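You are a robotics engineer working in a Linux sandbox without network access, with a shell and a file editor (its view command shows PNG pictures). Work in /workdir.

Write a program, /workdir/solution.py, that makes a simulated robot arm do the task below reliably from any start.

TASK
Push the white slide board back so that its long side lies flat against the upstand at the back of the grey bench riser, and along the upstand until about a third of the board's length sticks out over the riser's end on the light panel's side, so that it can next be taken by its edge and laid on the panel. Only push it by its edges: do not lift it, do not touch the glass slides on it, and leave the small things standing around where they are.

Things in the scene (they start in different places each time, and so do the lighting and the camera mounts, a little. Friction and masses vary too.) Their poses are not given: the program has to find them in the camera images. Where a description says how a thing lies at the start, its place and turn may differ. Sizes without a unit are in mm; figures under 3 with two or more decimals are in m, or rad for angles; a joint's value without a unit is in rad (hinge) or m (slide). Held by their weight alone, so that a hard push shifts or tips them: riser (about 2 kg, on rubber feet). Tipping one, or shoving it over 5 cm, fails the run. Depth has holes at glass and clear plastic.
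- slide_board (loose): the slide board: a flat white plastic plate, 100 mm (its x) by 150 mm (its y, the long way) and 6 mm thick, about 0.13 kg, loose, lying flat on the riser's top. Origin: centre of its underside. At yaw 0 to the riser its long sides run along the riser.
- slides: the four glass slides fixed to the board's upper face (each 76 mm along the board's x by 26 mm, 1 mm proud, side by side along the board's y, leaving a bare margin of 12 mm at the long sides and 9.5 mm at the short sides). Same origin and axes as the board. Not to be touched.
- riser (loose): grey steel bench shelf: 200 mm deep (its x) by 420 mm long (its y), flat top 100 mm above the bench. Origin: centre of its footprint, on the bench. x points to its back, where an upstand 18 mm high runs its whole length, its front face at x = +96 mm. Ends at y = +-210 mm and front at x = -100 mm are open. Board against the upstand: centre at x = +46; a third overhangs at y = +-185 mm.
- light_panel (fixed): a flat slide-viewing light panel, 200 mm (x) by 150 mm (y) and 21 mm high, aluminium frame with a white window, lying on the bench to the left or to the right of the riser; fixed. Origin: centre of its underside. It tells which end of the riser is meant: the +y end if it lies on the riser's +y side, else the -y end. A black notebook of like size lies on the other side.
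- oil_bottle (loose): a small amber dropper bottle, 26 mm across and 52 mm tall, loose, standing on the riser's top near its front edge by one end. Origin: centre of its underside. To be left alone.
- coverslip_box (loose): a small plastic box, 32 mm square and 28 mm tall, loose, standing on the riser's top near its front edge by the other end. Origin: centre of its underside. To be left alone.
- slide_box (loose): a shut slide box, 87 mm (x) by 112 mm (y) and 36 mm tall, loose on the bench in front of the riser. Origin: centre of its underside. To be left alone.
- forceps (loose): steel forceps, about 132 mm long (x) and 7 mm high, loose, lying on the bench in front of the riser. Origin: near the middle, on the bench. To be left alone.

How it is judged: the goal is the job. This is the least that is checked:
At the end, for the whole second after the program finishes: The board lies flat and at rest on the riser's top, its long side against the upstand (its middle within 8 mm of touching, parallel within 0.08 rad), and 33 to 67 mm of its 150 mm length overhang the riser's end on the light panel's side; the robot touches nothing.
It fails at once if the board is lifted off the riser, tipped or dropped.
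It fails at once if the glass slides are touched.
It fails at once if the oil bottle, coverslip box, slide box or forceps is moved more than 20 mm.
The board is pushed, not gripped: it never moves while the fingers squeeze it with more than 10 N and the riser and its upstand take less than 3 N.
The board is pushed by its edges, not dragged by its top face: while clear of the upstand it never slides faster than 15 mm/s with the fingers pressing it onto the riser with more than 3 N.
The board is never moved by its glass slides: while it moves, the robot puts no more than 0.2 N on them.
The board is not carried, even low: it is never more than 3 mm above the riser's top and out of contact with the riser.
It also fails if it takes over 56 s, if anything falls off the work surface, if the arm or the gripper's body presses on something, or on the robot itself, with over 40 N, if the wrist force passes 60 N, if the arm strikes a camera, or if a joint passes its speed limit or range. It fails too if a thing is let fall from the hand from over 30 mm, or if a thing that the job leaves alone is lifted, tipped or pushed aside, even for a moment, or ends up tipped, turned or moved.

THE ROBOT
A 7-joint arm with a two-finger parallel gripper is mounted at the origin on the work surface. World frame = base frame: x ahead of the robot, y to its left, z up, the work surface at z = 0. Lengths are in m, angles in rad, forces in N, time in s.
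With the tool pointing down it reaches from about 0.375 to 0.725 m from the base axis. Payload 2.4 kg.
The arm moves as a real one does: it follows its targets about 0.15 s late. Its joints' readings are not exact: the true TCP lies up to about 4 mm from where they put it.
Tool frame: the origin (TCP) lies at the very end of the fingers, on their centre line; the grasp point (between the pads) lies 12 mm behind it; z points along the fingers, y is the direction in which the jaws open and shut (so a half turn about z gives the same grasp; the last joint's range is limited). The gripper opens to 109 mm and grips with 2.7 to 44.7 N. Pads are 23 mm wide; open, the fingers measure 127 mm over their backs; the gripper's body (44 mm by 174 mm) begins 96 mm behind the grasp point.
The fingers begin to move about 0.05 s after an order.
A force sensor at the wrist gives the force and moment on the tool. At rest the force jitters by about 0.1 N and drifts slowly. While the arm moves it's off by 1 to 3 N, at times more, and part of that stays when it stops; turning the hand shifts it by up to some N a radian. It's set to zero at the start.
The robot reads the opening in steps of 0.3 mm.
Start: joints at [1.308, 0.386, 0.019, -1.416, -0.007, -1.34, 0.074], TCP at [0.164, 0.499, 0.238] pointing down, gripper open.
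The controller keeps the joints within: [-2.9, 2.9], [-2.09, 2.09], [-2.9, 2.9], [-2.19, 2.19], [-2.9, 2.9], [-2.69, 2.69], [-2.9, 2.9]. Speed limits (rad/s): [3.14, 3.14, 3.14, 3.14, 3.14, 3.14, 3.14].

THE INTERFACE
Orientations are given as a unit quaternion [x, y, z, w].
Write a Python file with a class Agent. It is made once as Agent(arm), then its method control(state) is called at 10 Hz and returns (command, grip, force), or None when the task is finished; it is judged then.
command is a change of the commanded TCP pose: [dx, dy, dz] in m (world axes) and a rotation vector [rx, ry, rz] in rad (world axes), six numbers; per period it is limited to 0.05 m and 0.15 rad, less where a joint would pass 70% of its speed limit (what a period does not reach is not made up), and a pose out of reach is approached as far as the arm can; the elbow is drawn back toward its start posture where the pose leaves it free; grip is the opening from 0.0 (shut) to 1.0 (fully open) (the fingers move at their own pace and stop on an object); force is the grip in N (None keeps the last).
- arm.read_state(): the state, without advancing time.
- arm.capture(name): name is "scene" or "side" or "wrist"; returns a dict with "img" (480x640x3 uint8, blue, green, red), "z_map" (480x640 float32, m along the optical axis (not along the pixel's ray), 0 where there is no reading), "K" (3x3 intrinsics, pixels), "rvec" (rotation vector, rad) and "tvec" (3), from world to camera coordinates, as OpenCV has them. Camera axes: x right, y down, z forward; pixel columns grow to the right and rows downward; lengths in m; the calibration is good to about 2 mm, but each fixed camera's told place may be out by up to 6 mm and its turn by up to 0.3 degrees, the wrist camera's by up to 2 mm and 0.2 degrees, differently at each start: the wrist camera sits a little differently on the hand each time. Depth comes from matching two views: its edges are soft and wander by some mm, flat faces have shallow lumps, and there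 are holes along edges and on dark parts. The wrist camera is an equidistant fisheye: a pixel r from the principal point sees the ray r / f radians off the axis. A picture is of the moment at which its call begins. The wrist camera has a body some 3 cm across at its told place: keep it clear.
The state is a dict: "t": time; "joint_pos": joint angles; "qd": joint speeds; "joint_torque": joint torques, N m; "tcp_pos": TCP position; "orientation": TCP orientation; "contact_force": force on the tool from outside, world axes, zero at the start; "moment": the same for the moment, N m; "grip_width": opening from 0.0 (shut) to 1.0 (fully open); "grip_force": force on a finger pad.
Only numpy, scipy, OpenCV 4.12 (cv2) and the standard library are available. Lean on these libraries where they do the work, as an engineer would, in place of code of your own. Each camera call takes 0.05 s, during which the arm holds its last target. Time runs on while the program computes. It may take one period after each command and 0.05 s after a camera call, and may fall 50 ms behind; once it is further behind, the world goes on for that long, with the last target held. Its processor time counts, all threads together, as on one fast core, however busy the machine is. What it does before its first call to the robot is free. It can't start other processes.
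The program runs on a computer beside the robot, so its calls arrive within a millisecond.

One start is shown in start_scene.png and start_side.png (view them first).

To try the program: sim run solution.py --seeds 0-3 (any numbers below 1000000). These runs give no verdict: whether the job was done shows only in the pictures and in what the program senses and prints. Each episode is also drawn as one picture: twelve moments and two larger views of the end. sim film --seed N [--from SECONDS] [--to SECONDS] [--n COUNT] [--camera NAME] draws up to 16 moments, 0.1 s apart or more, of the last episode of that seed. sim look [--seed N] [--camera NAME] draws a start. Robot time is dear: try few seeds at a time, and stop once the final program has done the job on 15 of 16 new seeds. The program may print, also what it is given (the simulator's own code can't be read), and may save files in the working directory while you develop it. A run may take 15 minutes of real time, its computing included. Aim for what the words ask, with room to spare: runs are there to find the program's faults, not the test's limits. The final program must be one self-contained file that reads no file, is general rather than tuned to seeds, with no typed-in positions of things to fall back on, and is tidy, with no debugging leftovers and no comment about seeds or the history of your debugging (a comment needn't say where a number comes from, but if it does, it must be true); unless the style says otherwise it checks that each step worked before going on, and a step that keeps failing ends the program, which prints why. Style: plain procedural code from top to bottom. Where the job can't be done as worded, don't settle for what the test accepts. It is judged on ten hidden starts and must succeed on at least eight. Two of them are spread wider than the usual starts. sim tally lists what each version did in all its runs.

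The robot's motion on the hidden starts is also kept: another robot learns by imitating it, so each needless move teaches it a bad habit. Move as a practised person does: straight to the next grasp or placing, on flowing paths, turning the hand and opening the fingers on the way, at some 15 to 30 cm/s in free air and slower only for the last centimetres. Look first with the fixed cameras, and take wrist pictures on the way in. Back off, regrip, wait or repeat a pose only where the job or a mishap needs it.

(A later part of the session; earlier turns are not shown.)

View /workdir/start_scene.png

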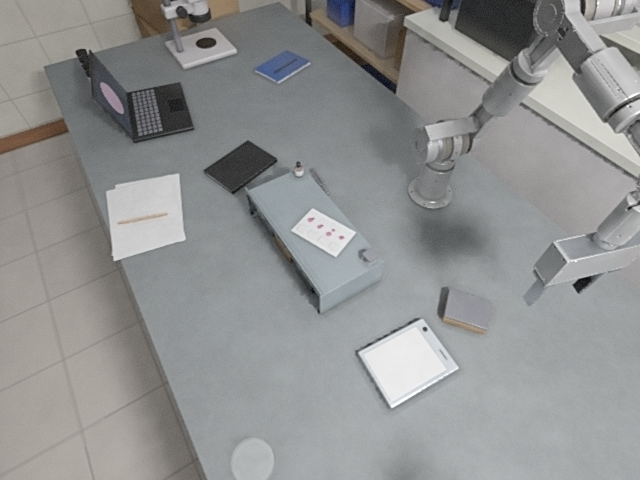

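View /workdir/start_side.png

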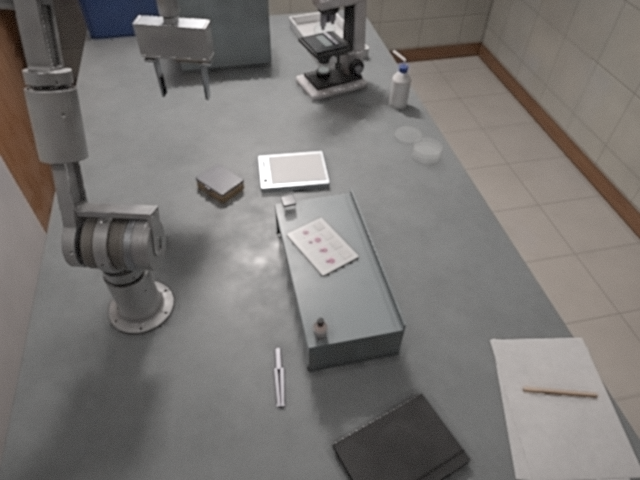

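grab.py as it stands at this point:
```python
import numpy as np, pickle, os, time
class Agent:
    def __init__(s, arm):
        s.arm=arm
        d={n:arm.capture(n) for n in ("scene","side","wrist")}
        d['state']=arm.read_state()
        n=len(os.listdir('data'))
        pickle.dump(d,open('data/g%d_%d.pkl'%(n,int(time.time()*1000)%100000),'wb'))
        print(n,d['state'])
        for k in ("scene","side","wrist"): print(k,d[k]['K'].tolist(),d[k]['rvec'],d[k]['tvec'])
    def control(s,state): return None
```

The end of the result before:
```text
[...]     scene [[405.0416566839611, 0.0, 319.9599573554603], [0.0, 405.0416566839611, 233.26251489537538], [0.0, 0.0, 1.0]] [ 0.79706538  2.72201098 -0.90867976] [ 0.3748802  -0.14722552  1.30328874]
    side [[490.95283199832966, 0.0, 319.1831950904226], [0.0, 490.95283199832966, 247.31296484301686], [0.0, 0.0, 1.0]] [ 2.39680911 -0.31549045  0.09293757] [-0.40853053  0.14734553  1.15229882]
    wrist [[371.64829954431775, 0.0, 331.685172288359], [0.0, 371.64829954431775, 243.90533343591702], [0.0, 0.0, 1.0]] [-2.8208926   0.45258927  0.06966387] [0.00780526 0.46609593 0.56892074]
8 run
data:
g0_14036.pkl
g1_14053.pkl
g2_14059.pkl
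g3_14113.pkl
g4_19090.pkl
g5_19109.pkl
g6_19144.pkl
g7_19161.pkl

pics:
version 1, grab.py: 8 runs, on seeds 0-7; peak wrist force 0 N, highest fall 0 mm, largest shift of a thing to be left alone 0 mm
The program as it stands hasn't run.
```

```bash
cd /workdir; i=0; for n in 3 0 2 1 7 6 4 5; do mv data/g${n}_* data/s$i.pkl; i=$((i+1)); done
cat > viz.py <<'E'
import pickle,cv2,numpy as np
def cloud(c):
    K=c['K'];z=c['z_map'];v,u=np.mgrid[:480,:640]
    P=np.dstack([(u-K[0,2])/K[0,0]*z,(v-K[1,2])/K[1,1]*z,z])
    R=cv2.Rodrigues(np.array(c['rvec']))[0]
    return (P-np.array(c['tvec']).ravel())@R
def ortho(c,h,res=.002):
    xs=np.arange(.9,.15,-res);ys=np.arange(.6,-.6,-res)
    X,Y=np.meshgrid(xs,ys,indexing='ij')
    P=np.dstack([X,Y,X*0+h]).reshape(-1,3)
    uv=cv2.projectPoints(P,c['rvec'],c['tvec'],c['K'],None)[0].reshape(*X.shape,2).astype('f4')
    return cv2.remap(c['img'],uv[...,0],uv[...,1],cv2.INTER_LINEAR),uv
if __name__=='__main__':
  for g in range(2):
    rows=[]
    for i in range(4*g,4*g+4):
        d=pickle.load(open(f'data/s{i}.pkl','rb'));row=[]
        for n in('scene','side'):
            o,uv=ortho(d[n],.1);row.append(o)
        W=cloud(d['side']);z=W[...,2].astype('f4');z[d['side']['z_map']==0]=-1
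        zz=cv2.remap(z,uv[...,0],uv[...,1],cv2.INTER_NEAREST)
        row.append(cv2.applyColorMap(np.clip((zz+.02)/.16*255,0,255).astype('u1'),cv2.COLORMAP_TURBO))
        rows.append(np.hstack(row))
    cv2.imwrite(f'pics/o{g}.png',np.vstack(rows))
E
python3 viz.py; python3 -c "
import pickle,cv2,numpy as np
d=pickle.load(open('data/s0.pkl','rb'));cv2.imwrite('pics/w.png',d['wrist']['img'])"
```

View /workdir/pics/o0.png

View /workdir/pics/o1.png

View /workdir/pics/w.png

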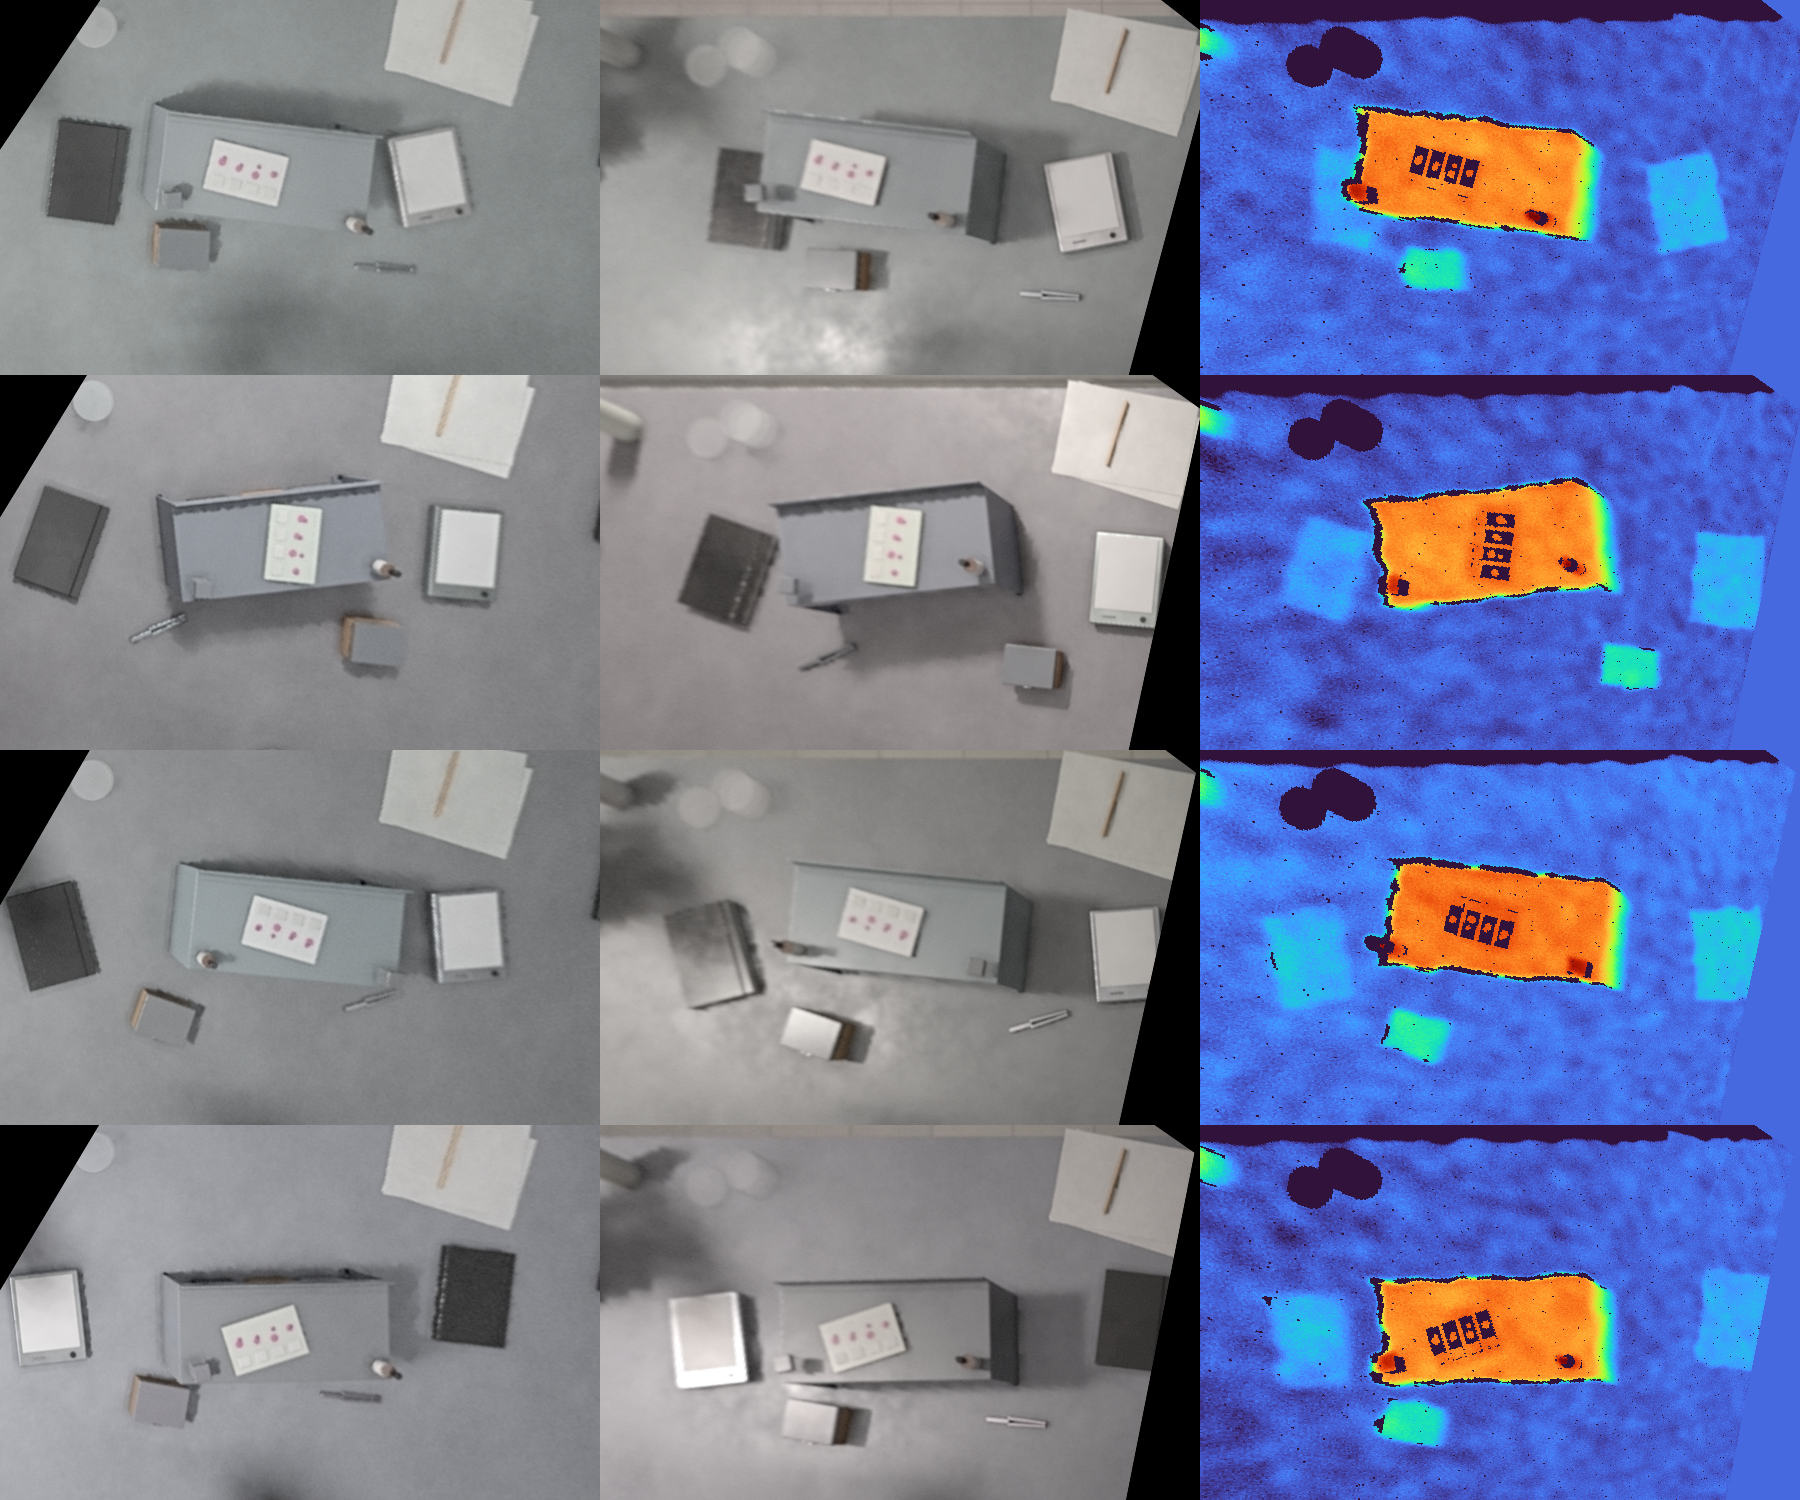

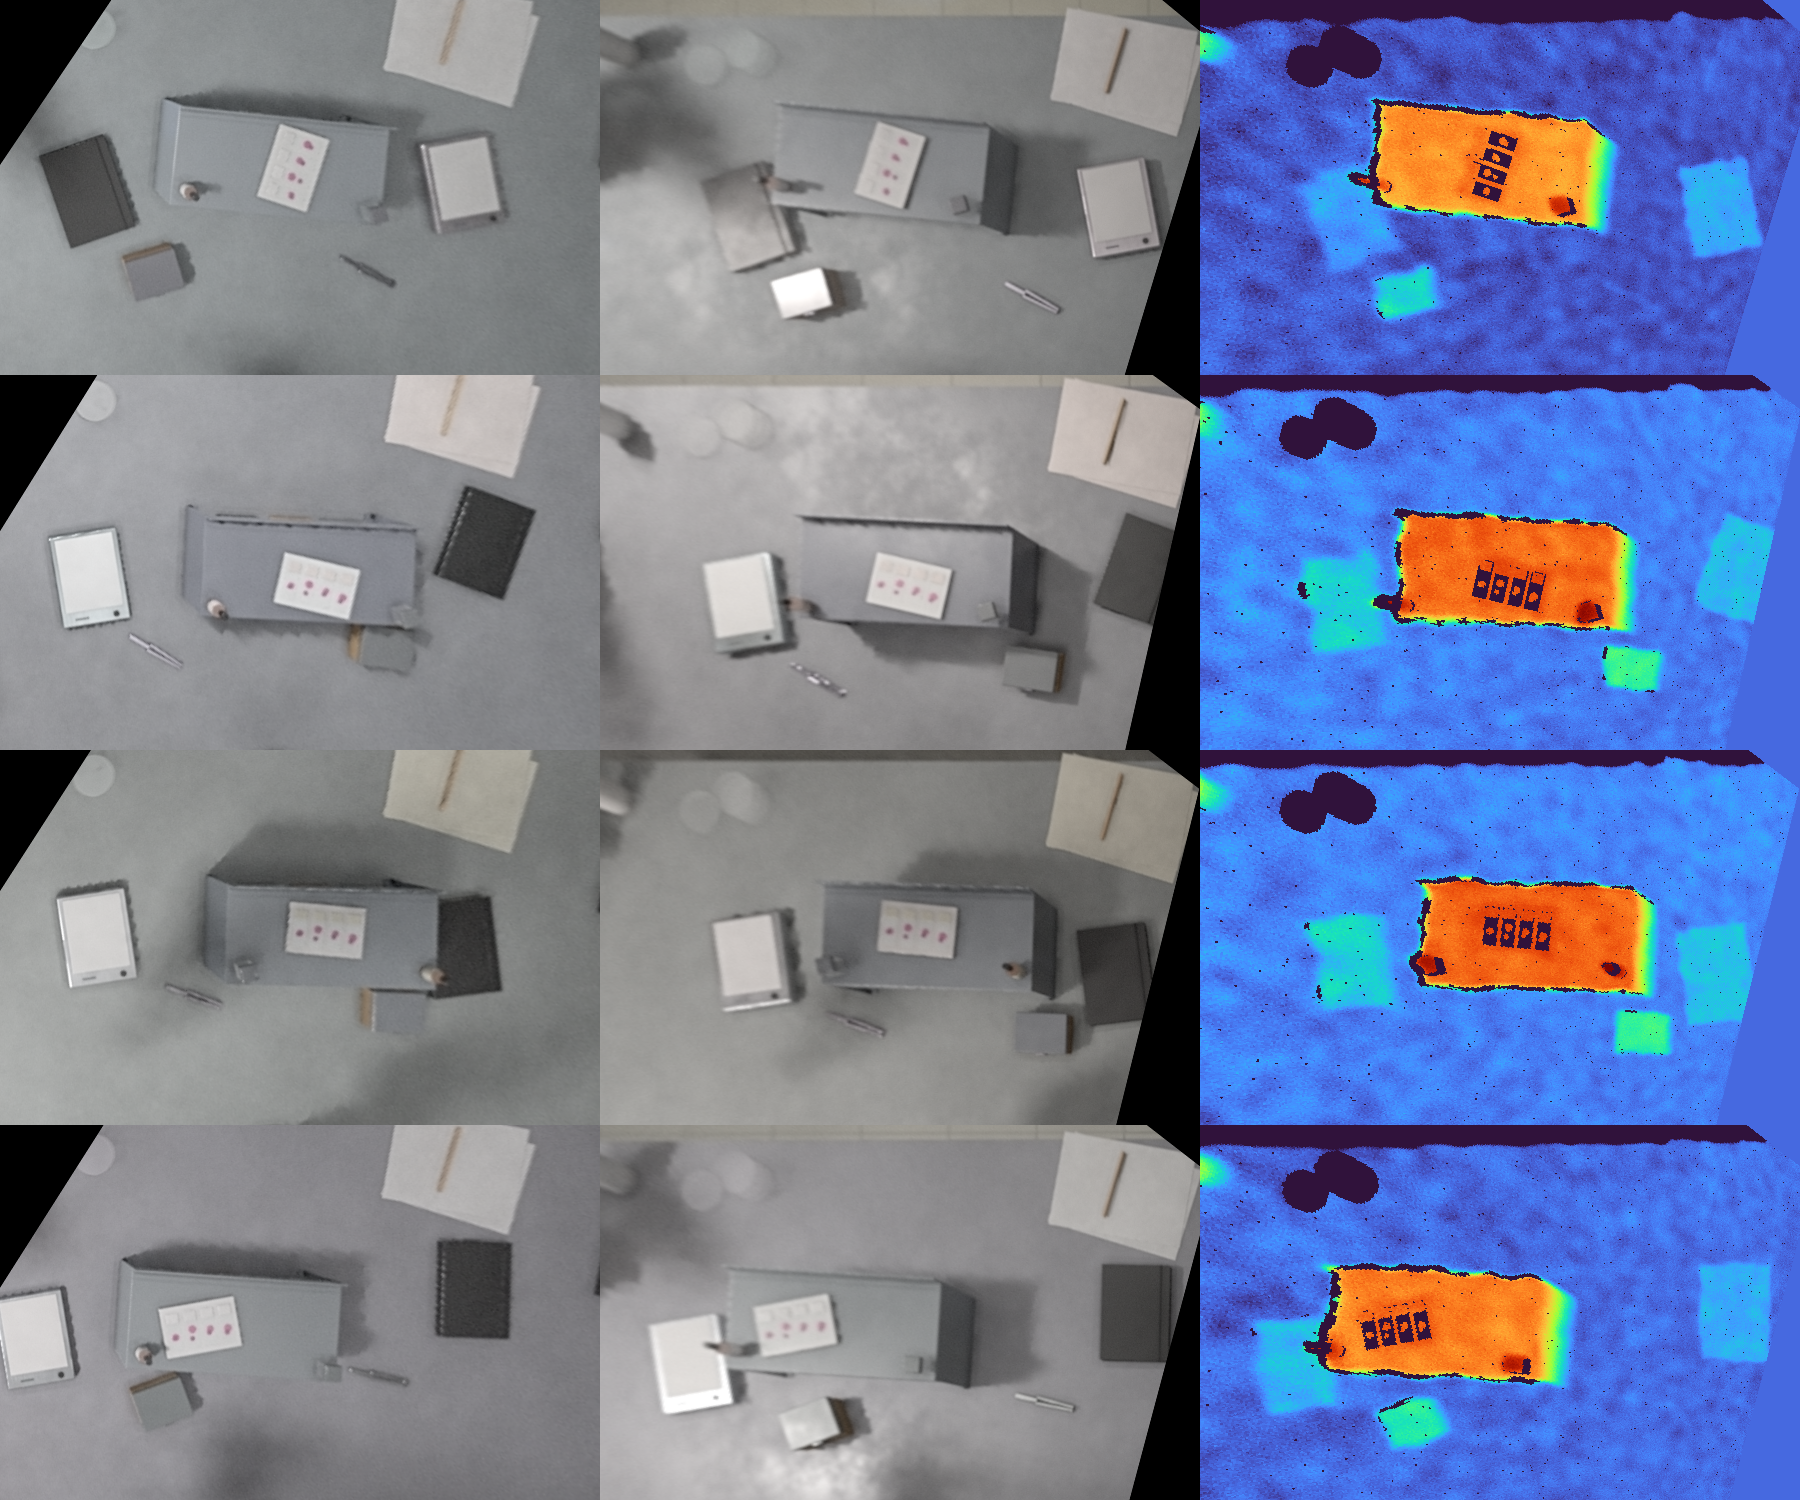

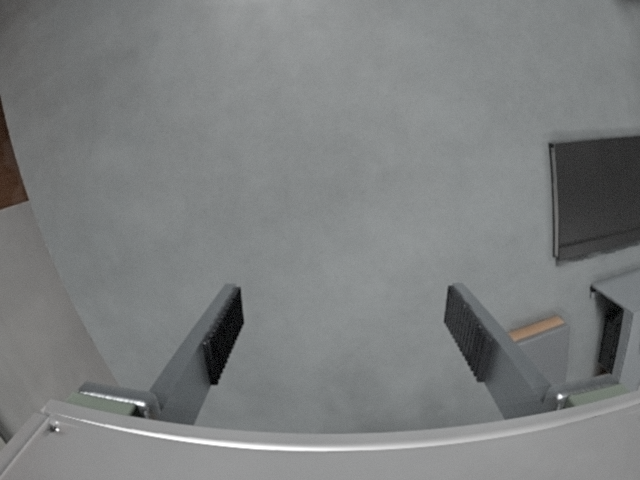

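```bash
cd /workdir; time sim look --seed 10 --camera side; ls -la pics; python3 -c "
import pickle,cv2,numpy as np
from scipy.spatial.transform import Rotation as Ro
d=pickle.load(open('data/s0.pkl','rb'));w=d['wrist'];s=d['state']
R=cv2.Rodrigues(w['rvec'])[0];C=-R.T@w['tvec'];T=Ro.from_quat(s['orientation']).as_matrix()
print(T.T@(C-s['tcp_pos']));print(T.T@R.T)
for n in('scene','side'):
  R=cv2.Rodrigues(d[n]['rvec'])[0];print(-R.T@d[n]['tvec'])
z=w['z_map'];cv2.imwrite('pics/w.png',cv2.applyColorMap(np.clip(z/.5*255,0,255).astype('u1'),cv2.COLORMAP_TURBO))
for i in range(8):
  w=pickle.load(open(f'data/s{i}.pkl','rb'))['wrist'];K=w['K'];v,u=np.mgrid[:480,:640];a=(u-K[0,2])/K[0,0];b=(v-K[1,2])/K[0,0];r=np.hypot(a,b);k=np.tan(r)/r;z=w['z_map']
  R=cv2.Rodrigues(w['rvec'])[0];P=(np.dstack([a*k*z,b*k*z,z])-w['tvec'])@R
  m=(z>0)&(abs(P[...,2])<.01)&(r<.6);A=np.c_[P[m][:,:2]-s['tcp_pos'][:2],np.ones(m.sum())];c=np.linalg.lstsq(A,P[m][:,2],rcond=None)[0];print(c.round(4),np.std(A@c-P[m][:,2]))
"
```

View /workdir/pics/w.png

```text
picture: /workdir/pics/look_1.png
total 7196
drwxr-xr-x 2 agent agent    4096 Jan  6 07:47 .
drwxr-xr-x 4 agent agent    4096 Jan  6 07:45 ..
-rw-r--r-- 1 agent agent  365582 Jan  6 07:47 look_1.png
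-rw-r--r-- 1 agent agent 3296050 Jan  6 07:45 o0.png
-rw-r--r-- 1 agent agent 3269862 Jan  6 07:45 o1.png
-rw-r--r-- 1 agent agent  421491 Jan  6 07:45 w.png
[ 0.08324597 -0.0056653  -0.1775866 ]
[[ 1.00273485e-04 -9.59946208e-01 -2.80184346e-01]
 [ 9.99999826e-01 -6.67563750e-05  5.86599497e-04]
 [-5.81808054e-04 -2.80184356e-01  9.59946034e-01]]
[0.81066908 0.55713598 0.98688968]
[ 0.25614745 -0.73530826  0.95751397]
[-0.0018  0.0054  0.0071] 0.0008861598404336495
[-0.      0.0044  0.0029] 0.0009664384565035663
[0.0026 0.0046 0.0011] 0.0010230037439695142
[-0.0005  0.0046  0.0038] 0.000963740574843072
[0.     0.0042 0.0015] 0.001024740231444199
[ 0.0014  0.0049 -0.0011] 0.0011436027362131543
[-0.0003  0.0044  0.0021] 0.0009919984464348787
[0.0012 0.0029 0.0002] 0.0010526042309992423

real	0m2.218s
user	0m0.038s
sys	0m0.009s
```

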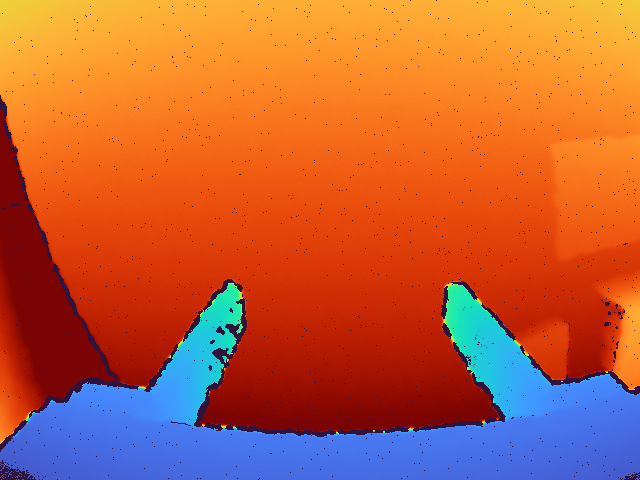

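```bash
cd /workdir; cat > grab.py <<'E'
import numpy as np, pickle, os, time
class Agent:
    def __init__(s, arm):
        d={n:arm.capture(n) for n in ("scene","side","wrist")}
        d['state']=arm.read_state()
        n='data/g%08d.pkl'%int(d['side']['z_map'].sum()*100%1e8)
        pickle.dump(d,open(n,'wb'))
        print(n)
    def control(s,state): return None
E
sim run grab.py --seeds 8-31 > grab.log; python3 - <<'E'
import re,os
t=open('grab.log').read()
for s,f in zip(re.findall(r'seed (\d+): ran',t),re.findall(r'data/g\d+.pkl',t)): os.rename(f,f'data/s{s}.pkl')
from viz import *
ims=[]
for i in range(8,32):
    d=pickle.load(open(f'data/s{i}.pkl','rb'));o=ortho(d['scene'],.1,.0025)[0][40:260];cv2.putText(o,str(i),(5,20),0,.7,(0,0,255),2);ims.append(o)
cv2.imwrite('pics/o0.png',np.vstack([np.hstack(ims[i:i+4]) for i in range(0,24,4)]))
E
```

View /workdir/pics/o0.png

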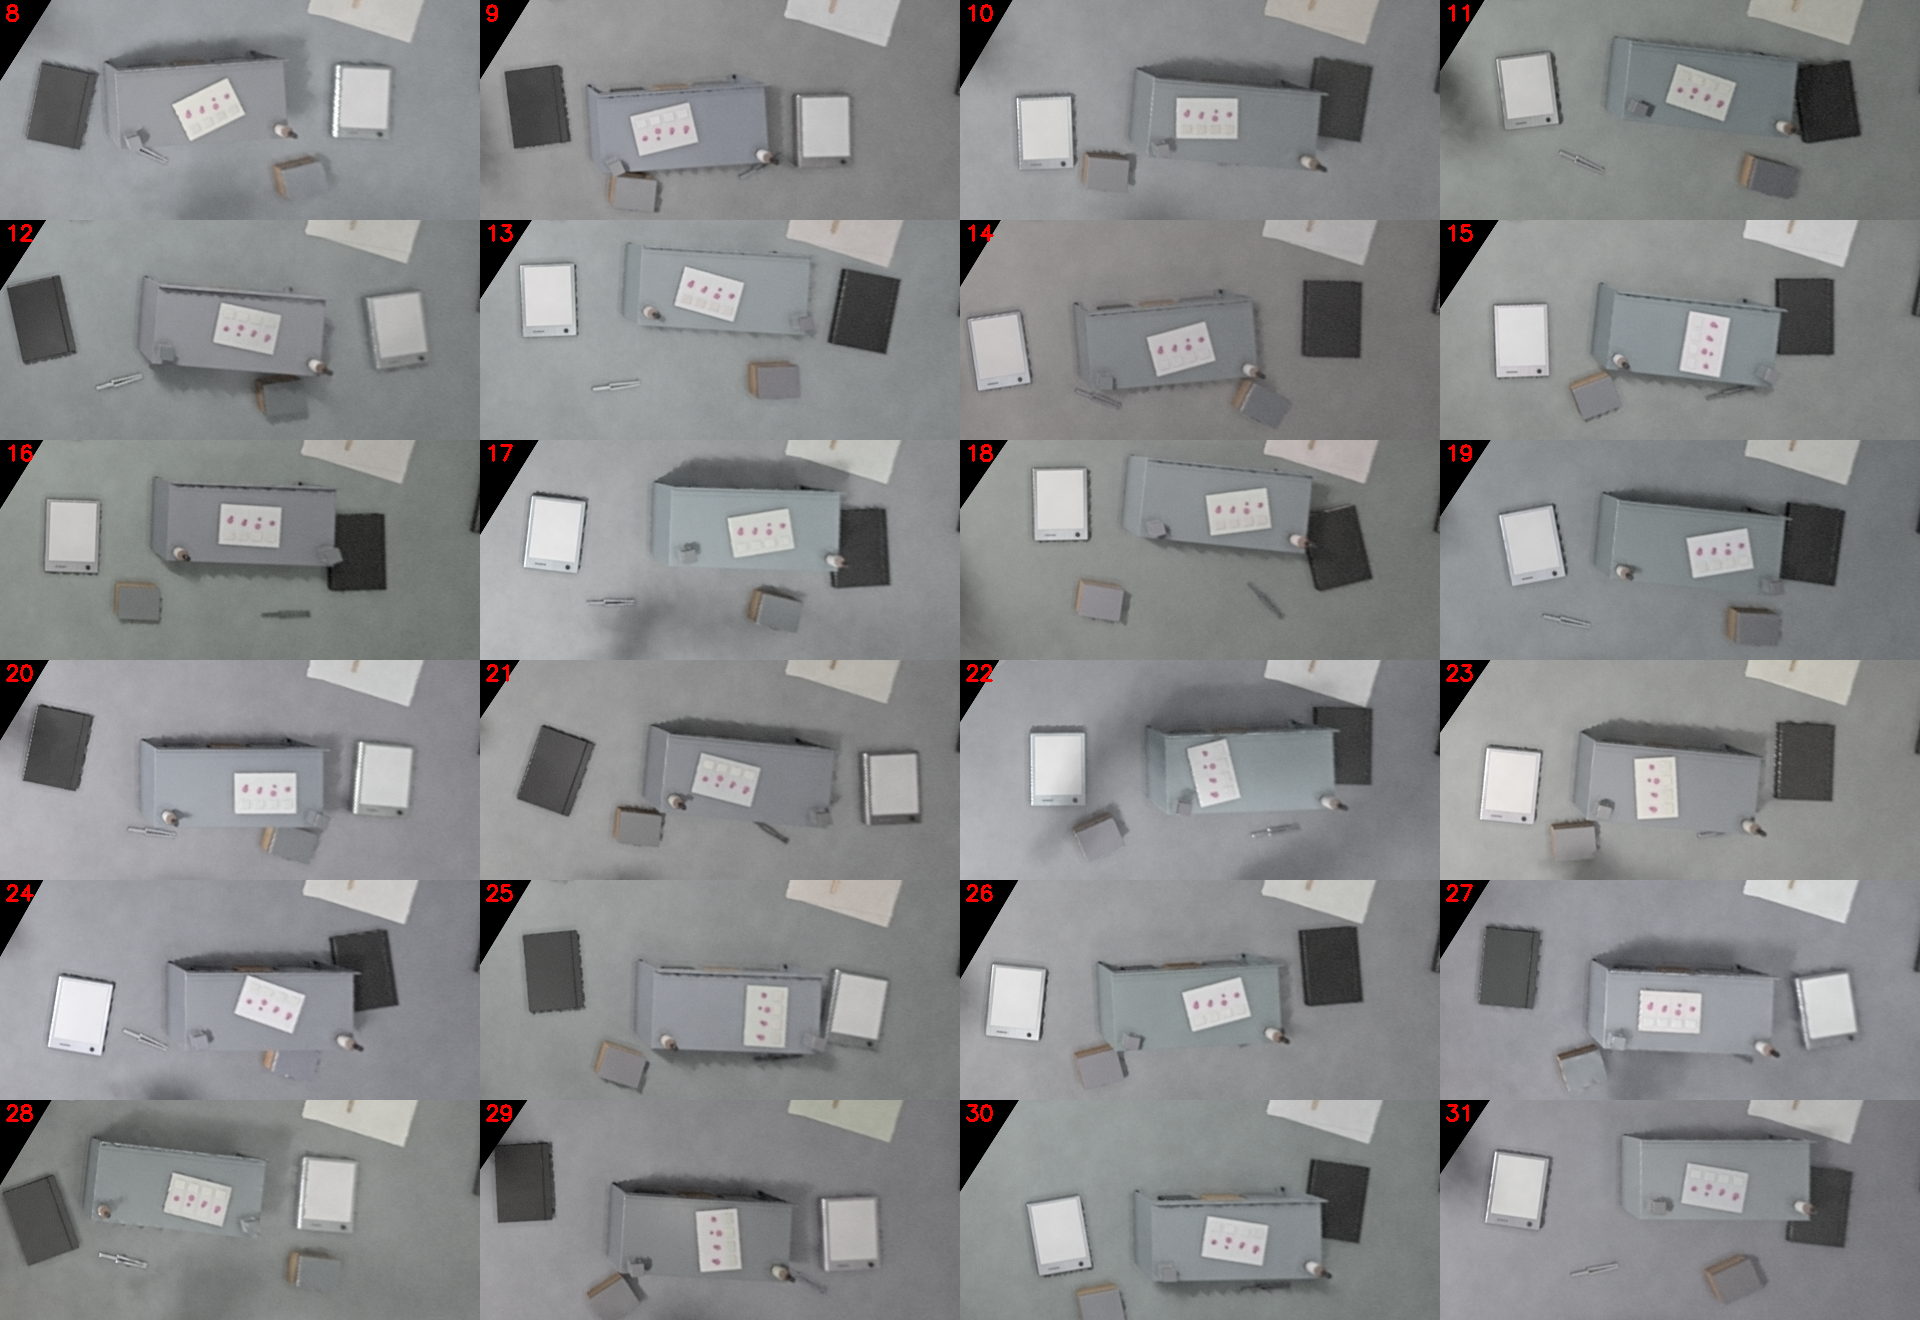

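```bash
cd /workdir; cat > per.py <<'E'
import cv2
import numpy as np
from scipy.optimize import least_squares
from scipy.spatial.transform import Rotation

RISER_TOP = 0.100
RISER_HALF = np.array([0.100, 0.210])
WALL_X = 0.096
BOARD_HALF = np.array([0.050, 0.075])
BOARD_THICK = 0.006


def rot(a):
    return np.array([[np.cos(a), -np.sin(a)], [np.sin(a), np.cos(a)]])


def to_world(pose, p):
    return np.asarray(p) @ rot(pose[2]).T + pose[:2]


def to_local(pose, p):
    return (np.asarray(p) - pose[:2]) @ rot(pose[2])


def wrap(a, period=2 * np.pi):
    return (a + period / 2) % period - period / 2


def take_view(arm, name):
    view = dict(arm.capture(name))
    view["R"] = cv2.Rodrigues(np.asarray(view["rvec"], float))[0]
    view["origin"] = -view["R"].T @ np.ravel(view["tvec"])
    view["fisheye"] = name == "wrist"
    view["grey"] = cv2.cvtColor(view["img"], cv2.COLOR_BGR2GRAY).astype(np.float32)
    return view


def cloud(view, step=1):
    """World points of the pixels that have a depth, and their brightness."""
    v, u = np.nonzero(view["z_map"][::step, ::step])
    v, u = v * step, u * step
    K = view["K"]
    rays = np.c_[(u - K[0, 2]) / K[0, 0], (v - K[1, 2]) / K[1, 1], np.ones(len(u))]
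    if view["fisheye"]:
        angle = np.hypot(rays[:, 0], rays[:, 1]) + 1e-9
        rays[:, :2] *= (np.tan(angle) / angle)[:, None]
    return rays * view["z_map"][v, u, None] @ view["R"] + view["origin"], view["grey"][v, u]


def project(view, xy, z):
    p = (np.concatenate([xy, np.full(xy.shape[:-1] + (1,), z)], -1) - view["origin"]) @ view["R"].T
    if view["fisheye"]:
        r = np.hypot(p[..., 0], p[..., 1]) + 1e-9
        uv = p[..., :2] * (np.arctan2(r, p[..., 2]) / r)[..., None]
    else:
        uv = p[..., :2] / p[..., 2:]
    return (uv * np.diag(view["K"])[:2] + view["K"][:2, 2]).astype(np.float32)


def sample(view, xy, z):
    """Brightness at a 2-D array of points of the level plane at height z; NaN outside the picture."""
    return cv2.remap(view["grey"], project(view, xy, z), None, cv2.INTER_LINEAR, borderValue=np.nan)


def levelled_cloud(view):
    points, grey = cloud(view)
    near = (points[:, 0] > 0.2) & (points[:, 0] < 0.9) & (abs(points[:, 1]) < 0.7)
    points, grey = points[near], grey[near]
    basis = np.c_[points[:, :2], np.ones(len(points))]
    plane = np.zeros(3)
    for band in (0.02, 0.008, 0.005):
        bench = np.flatnonzero(abs(points[:, 2] - basis @ plane) < band)[::10]
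        plane = np.linalg.lstsq(basis[bench], points[bench, 2], rcond=None)[0]
    points[:, 2] -= basis @ plane
    return points, grey


def find_riser(points):
    cell = 0.005
    top = points[abs(points[:, 2] - RISER_TOP) < 0.009, :2]
    ij = ((top - top.min(0)) / cell).astype(int)
    grid = np.zeros(ij.max(0) + 1, np.uint8)
    grid[ij[:, 0], ij[:, 1]] = 1
    grid = cv2.morphologyEx(grid, cv2.MORPH_CLOSE, np.ones((3, 3), np.uint8))
    grid = cv2.morphologyEx(grid, cv2.MORPH_OPEN, np.ones((5, 5), np.uint8))
    _, labels, stats, _ = cv2.connectedComponentsWithStats(grid)
    top = top[labels[ij[:, 0], ij[:, 1]] == 1 + np.argmax(stats[1:, cv2.CC_STAT_AREA])]
    _, _, degrees = cv2.minAreaRect(top.astype(np.float32))
    yaw = wrap(np.radians(degrees), np.pi / 2)
    low, high = np.percentile(top @ rot(yaw), [0.3, 99.7], axis=0)
    return np.r_[rot(yaw) @ (low + high) / 2, yaw], high - low


def outline(half, spacing):
    """Points on a rectangle's sides, away from its corners, and the outward normals there."""
    points, normals = [], []
    for axis in (0, 1):
        along = np.arange(-half[1 - axis] + 0.008, half[1 - axis] - 0.007, spacing)
        for sign in (-1, 1):
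            normal = np.eye(2)[axis] * sign
            points.append(normal * half + np.outer(along, np.eye(2)[1 - axis]))
            normals.append(np.tile(normal, (len(along), 1)))
    return np.vstack(points), np.vstack(normals)


def find_board(view, riser):
    cell = 0.002
    axes = [np.arange(-h, h, cell) for h in RISER_HALF + 0.02]
    grid = np.stack(np.meshgrid(*axes, indexing="ij"), -1)
    picture = np.nan_to_num(sample(view, to_world(riser, grid), RISER_TOP + BOARD_THICK))
    offsets = np.stack(np.mgrid[-50:51, -50:51], -1) * cell
    best, pose = -np.inf, None
    for yaw in np.arange(-np.pi / 2, np.pi / 2, 0.05):
        depth = np.min(BOARD_HALF - abs(offsets @ rot(yaw)), -1)
        inside, outside = (depth > 0) & (depth < 0.008), (depth < 0) & (depth > -0.008)
        kernel = (inside / inside.sum() - outside / outside.sum()).astype(np.float32)
        _, contrast, _, (j, i) = cv2.minMaxLoc(cv2.filter2D(picture, -1, kernel, borderType=cv2.BORDER_REPLICATE))
        if contrast > best:
            best, pose = contrast, np.r_[to_world(riser, grid[i, j]), riser[2] + yaw]
    return pose, best
E
cat > t1.py <<'E'
from per import *
import pickle,time
class A:
    def __init__(s,d): s.d=d
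    def capture(s,n): return s.d[n]
np.set_printoptions(precision=0,suppress=True,linewidth=200)
for i in range(32):
    a=A(pickle.load(open(f'data/s{i}.pkl','rb')));t=time.process_time()
    out=[]
    for n in('scene','side'):
        v=take_view(a,n);P,g=levelled_cloud(v);r,sz=find_riser(P);b,c=find_board(v,r)
        L=to_local(r,P[:,:2]);ob=[]
        for s in(1,-1):
            m=(P[:,2]>.116)&(P[:,2]<.17)&(L[:,0]<.03)&(L[:,0]>-.12)&(s*L[:,1]>0)&(s*L[:,1]<.23)
            ob+=[*np.median(L[m],0)*1e3,np.percentile(P[m,2],90)*1e3-100,m.sum()]
        print(i,n[:4],r*1e3,sz*1e3,np.r_[to_local(r,b[:2])*1e3,np.degrees(b[2]-r[2])],int(c),np.array(ob),round(time.process_time()-t,2))
E
python3 t1.py
```

```text
0 scen [ 559.   73. -120.] [197. 412.] [-8. 38. -7.] 54 [ -69.  187.   29.  152.  -77. -181.   35.   22.] 0.53
0 side [ 560.   66. -123.] [198. 418.] [-12.  42.  -7.] 56 [ -71.  182.   29.   77.  -81. -175.   44.   84.] 1.06
1 scen [568.  38. 121.] [193. 414.] [ -6. -18.  76.] 73 [ -63.  175.   30.  132.  -72. -180.   30.   20.] 0.53
1 side [566.  30. 100.] [205. 418.] [-12. -18.  79.] 70 [ -74.  169.   26.   50.  -74. -184.   39.   69.] 1.08
2 scen [ 544.    6. -124.] [194. 419.] [ -4.  30. -10.] 59 [ -76.  181.   44.   41.  -69. -184.   30.   73.] 0.56
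2 side [ 556.    1. -104.] [199. 416.] [ -6.  32. -10.] 47 [ -78.  185.   30.   12.  -75. -184.   29.  164.] 1.12
3 scen [488.  32.   7.] [195. 416.] [-16.  42.  19.] 61 [ -69.  179.   27.  101.  -73. -197.   35.   21.] 0.54
3 side [494.  28.  19.] [199. 417.] [-18.  44.  16.] 48 [ -68.  173.   29.   76.  -74. -178.   42.   70.] 1.08
4 scen [572.  46. -90.] [194. 415.] [ -4. -28.  76.] 53 [ -61.  174.   46.   75.  -71. -178.   29.   67.] 0.55
4 side [ 579.   41. -117.] [201. 417.] [ -8. -26.  79.] 52 [ -70.  200.   27.   15.  -74. -185.   29.  180.] 1.11
5 scen [513.  -9. -47.] [195. 414.] [-32. -22. -10.] 72 [ -75.  184.   43.   31.  -73. -178.   28.   55.] 0.55
5 side [510. -18. -62.] [196. 416.] [-32.  -6. -10.] 62 [ -85.  184.   29.   12.  -78. -181.   31.  234.] 1.07
6 scen [530. -56. -19.] [194. 414.] [12. 10. -4.] 52 [ -66.  176.   27.  105.  -68. -199.   30.   12.] 0.52
6 side [528. -65. -42.] [199. 408.] [12. 26. -4.] 48 [ -70.  176.   26.   95.  -67. -187.   46.   85.] 1.03
7 scen [503. 134. -60.] [193. 416.] [-10.  68.  13.] 60 [ -64.  182.   48.   63.  -74. -180.   28.   67.] 0.51
7 side [506. 126. -73.] [199. 412.] [-12.  76.  13.] 47 [ -74.  180.   21.   23.  -75. -180.   29.  156.] 1.02
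8 scen [544. 100.  80.] [195. 414.] [-16. -16.  22.] 67 [ -70.  182.   26.  115.  -75. -187.   28.   15.] 0.5
8 side [540.  93.  78.] [202. 418.] [-20. -12.  22.] 46 [ -80.  182.   31.   89.  -77. -177.   46.   88.] 1.03
9 scen [483.  95.  63.] [194. 414.] [ 0. 48. 10.] 60 [ -73.  181.   30.  110.  -76. -195.   37.   25.] 0.53
9 side [483.  88.  73.] [200. 411.] [   8. -158.  -90.] 37 [ -85.  174.   30.   60.  -81. -172.   41.   84.] 1.05
10 scen [493. -82. -87.] [193. 415.] [ 8. 70.  5.] 61 [ -68.  188.   29.  105.  -74. -187.   30.   20.] 0.54
10 side [493. -88. -86.] [199. 415.] [ 8. 80.  5.] 49 [ -78.  182.   26.   77.  -72. -177.   45.   57.] 1.05
11 scen [ 579.  -71. -100.] [191. 412.] [-10.  24. -13.] 58 [ -60.  179.   27.  140.  -71. -177.   31.   11.] 0.53
11 side [ 583.  -71. -125.] [199. 417.] [-14.  30. -10.] 40 [ -70.  180.   29.   93.  -71. -182.   44.   70.] 1.05
12 scen [527.   4. -83.] [194. 414.] [  6. -16.  -7.] 55 [ -61.  187.   31.  143.  -69. -193.   37.   32.] 0.51
12 side [523.  -7. -90.] [197. 408.] [ 4. -4. -7.] 57 [ -76.  184.   24.   42.  -71. -183.   44.   69.] 1.04
13 scen [629.  -2. -64.] [190. 413.] [-14.  34. -13.] 59 [ -66.  181.   45.   72.  -61. -185.   27.   73.] 0.55
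13 side [630. -19. -54.] [204. 409.] [-14.  50. -13.] 41 [ -62.  203.   26.   23.  -71. -182.   28.  174.] 1.06
14 scen [491.  72.  87.] [194. 410.] [-12. -20.  10.] 59 [ -67.  182.   31.  159.  -79. -179.   33.   16.] 0.53
14 side [495.  61.  97.] [201. 419.] [-18. -18.  10.] 48 [ -75.  178.   29.   59.  -84. -173.   44.   69.] 1.07
15 scen [ 504.  -39. -112.] [192. 417.] [-10. -18.  88.] 67 [ -71.  184.   46.   49.  -61. -175.   26.   38.] 0.53
15 side [ 510.  -41. -102.] [198. 417.] [-12. -26.  85.] 58 [ -71.  185.   30.   32.  -66. -179.   30.  234.] 1.03
16 scen [591. -33. -35.] [194. 418.] [-2. 14. -1.] 61 [ -79.  183.   44.   53.  -65. -182.   24.   31.] 0.51
16 side [592. -47. -20.] [205. 416.] [-6. 14. -1.] 50 [ -75.  193.   30.   23.  -73. -184.   29.  224.] 1.04
17 scen [581. -80. -17.] [194. 412.] [-12. -18.  10.] 51 [ -64.  174.   28.  145.  -75. -191.   25.    6.] 0.52
17 side [579. -88. -53.] [203. 419.] [-14. -12.  13.] 50 [ -73.  172.   29.   88.  -69. -187.   48.   93.] 1.05
18 scen [ 637.  -65. -111.] [192. 418.] [-10. -26.  13.] 60 [ -71.  176.   30.  159.  -68. -172.   34.   15.] 0.53
18 side [ 639.  -68. -114.] [203. 414.] [-14. -26.  13.] 53 [ -77.  174.   29.  100.  -68. -176.   47.   87.] 1.07
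19 scen [ 534.  -40. -107.] [192. 413.] [ -8. -56.  16.] 65 [ -72.  185.   43.   43.  -71. -179.   26.   44.] 0.51
19 side [540. -51. -86.] [199. 412.] [-10. -46.  13.] 57 [ -72.  188.   24.   14.  -75. -178.   32.  253.] 1.03
20 scen [482.   4.   7.] [198. 422.] [-12. -62.  -1.] 64 [ -65.  182.   43.   42.  -70. -184.   26.   40.] 0.53
20 side [489.  -1.   5.] [202. 411.] [-16. -60.  -1.] 53 [ -69.  174.   23.   13.  -75. -182.   30.  258.] 1.05
21 scen [500. -68. -90.] [193. 416.] [ -2.  58. -10.] 55 [ -61.  187.   44.   33.  -67. -170.   31.   59.] 0.5
21 side [495. -82. -97.] [200. 407.] [ -4.  66. -10.] 45 [ -65.  192.   32.   15.  -70. -171.   28.  246.] 1.05
22 scen [ 524. -118.   41.] [196. 406.] [  0.  90. -79.] 56 [ -71.  181.   27.   82.  -77. -179.   21.   11.] 0.52
22 side [ 531. -134.   39.] [204. 413.] [ -2. 102. -79.] 52 [ -75.  182.   28.   92.  -80. -176.   46.   95.] 1.02
23 scen [484.  16. -86.] [197. 415.] [ -4.  48. -81.] 66 [ -65.  185.   34.  149.  -75. -184.   32.   23.] 0.53
23 side [482.  14. -96.] [200. 421.] [ -6.  44. -81.] 60 [ -72.  178.   25.   61.  -77. -187.   45.   65.] 1.05
24 scen [475. -71.  11.] [192. 416.] [ 18.   2. -21.] 69 [ -64.  189.   32.  114.  -66. -176.   29.    9.] 0.53
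24 side [478. -82.   2.] [199. 415.] [ 10.   2. -18.] 65 [ -76.  180.   26.   49.  -75. -173.   48.  106.] 1.08
25 scen [474. -40. -21.] [195. 415.] [-10. -68.  88.] 51 [ -71.  184.   38.   36.  -65. -179.   28.   46.] 0.54
25 side [481. -45. -27.] [198. 410.] [-10. -60.  88.] 51 [ -82.  174.   25.   16.  -66. -180.   28.  186.] 1.1
26 scen [485.  11.  61.] [196. 413.] [  4. -48.  10.] 65 [ -67.  177.   29.  137.  -71. -179.   34.   21.] 0.55
26 side [485.   3.  42.] [199. 418.] [  2. -48.  13.] 45 [ -75.  171.   29.   49.  -77. -174.   47.   92.] 1.11
27 scen [470. -26. -49.] [195. 421.] [ 0. 56. -1.] 61 [ -71.  184.   30.  107.  -80. -188.   30.   10.] 0.55
27 side [466. -28. -27.] [200. 419.] [-2. 50. -1.] 57 [ -74.  185.   28.   65.  -79. -173.   42.   74.] 1.09
28 scen [ 577.  157. -117.] [192. 410.] [-18. -48.  -7.] 59 [ -68.  182.   48.   50.  -63. -178.   27.   83.] 0.53
28 side [ 581.  147. -112.] [201. 417.] [-24. -50.  -7.] 58 [ -76.  179.   19.    9.  -68. -178.   24.  118.] 1.12
29 scen [458.  36. -50.] [197. 417.] [ -4. -28. -81.] 62 [ -72.  180.   27.  123.  -70. -165.   25.   24.] 0.53
29 side [454.  33. -49.] [194. 410.] [ -6. -22. -84.] 55 [ -77.  176.   24.   45.  -74. -163.   46.  102.] 1.05
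30 scen [454. -89.  29.] [197. 418.] [ -2.   8. -10.] 59 [ -66.  184.   30.  105.  -76. -179.   33.   16.] 0.53
30 side [455. -90.  34.] [202. 415.] [ -4.  10. -10.] 54 [ -72.  183.   27.   77.  -72. -174.   46.   89.] 1.09
31 scen [ 603. -111.  -21.] [195. 417.] [-22.  30.  -7.] 44 [ -64.  180.   29.  128.  -61. -176.   27.   26.] 0.54
31 side [ 597. -120.   -3.] [202. 409.] [-22.  40. -10.] 48 [ -67.  178.   27.   92.  -67. -173.   47.  115.] 1.08
```

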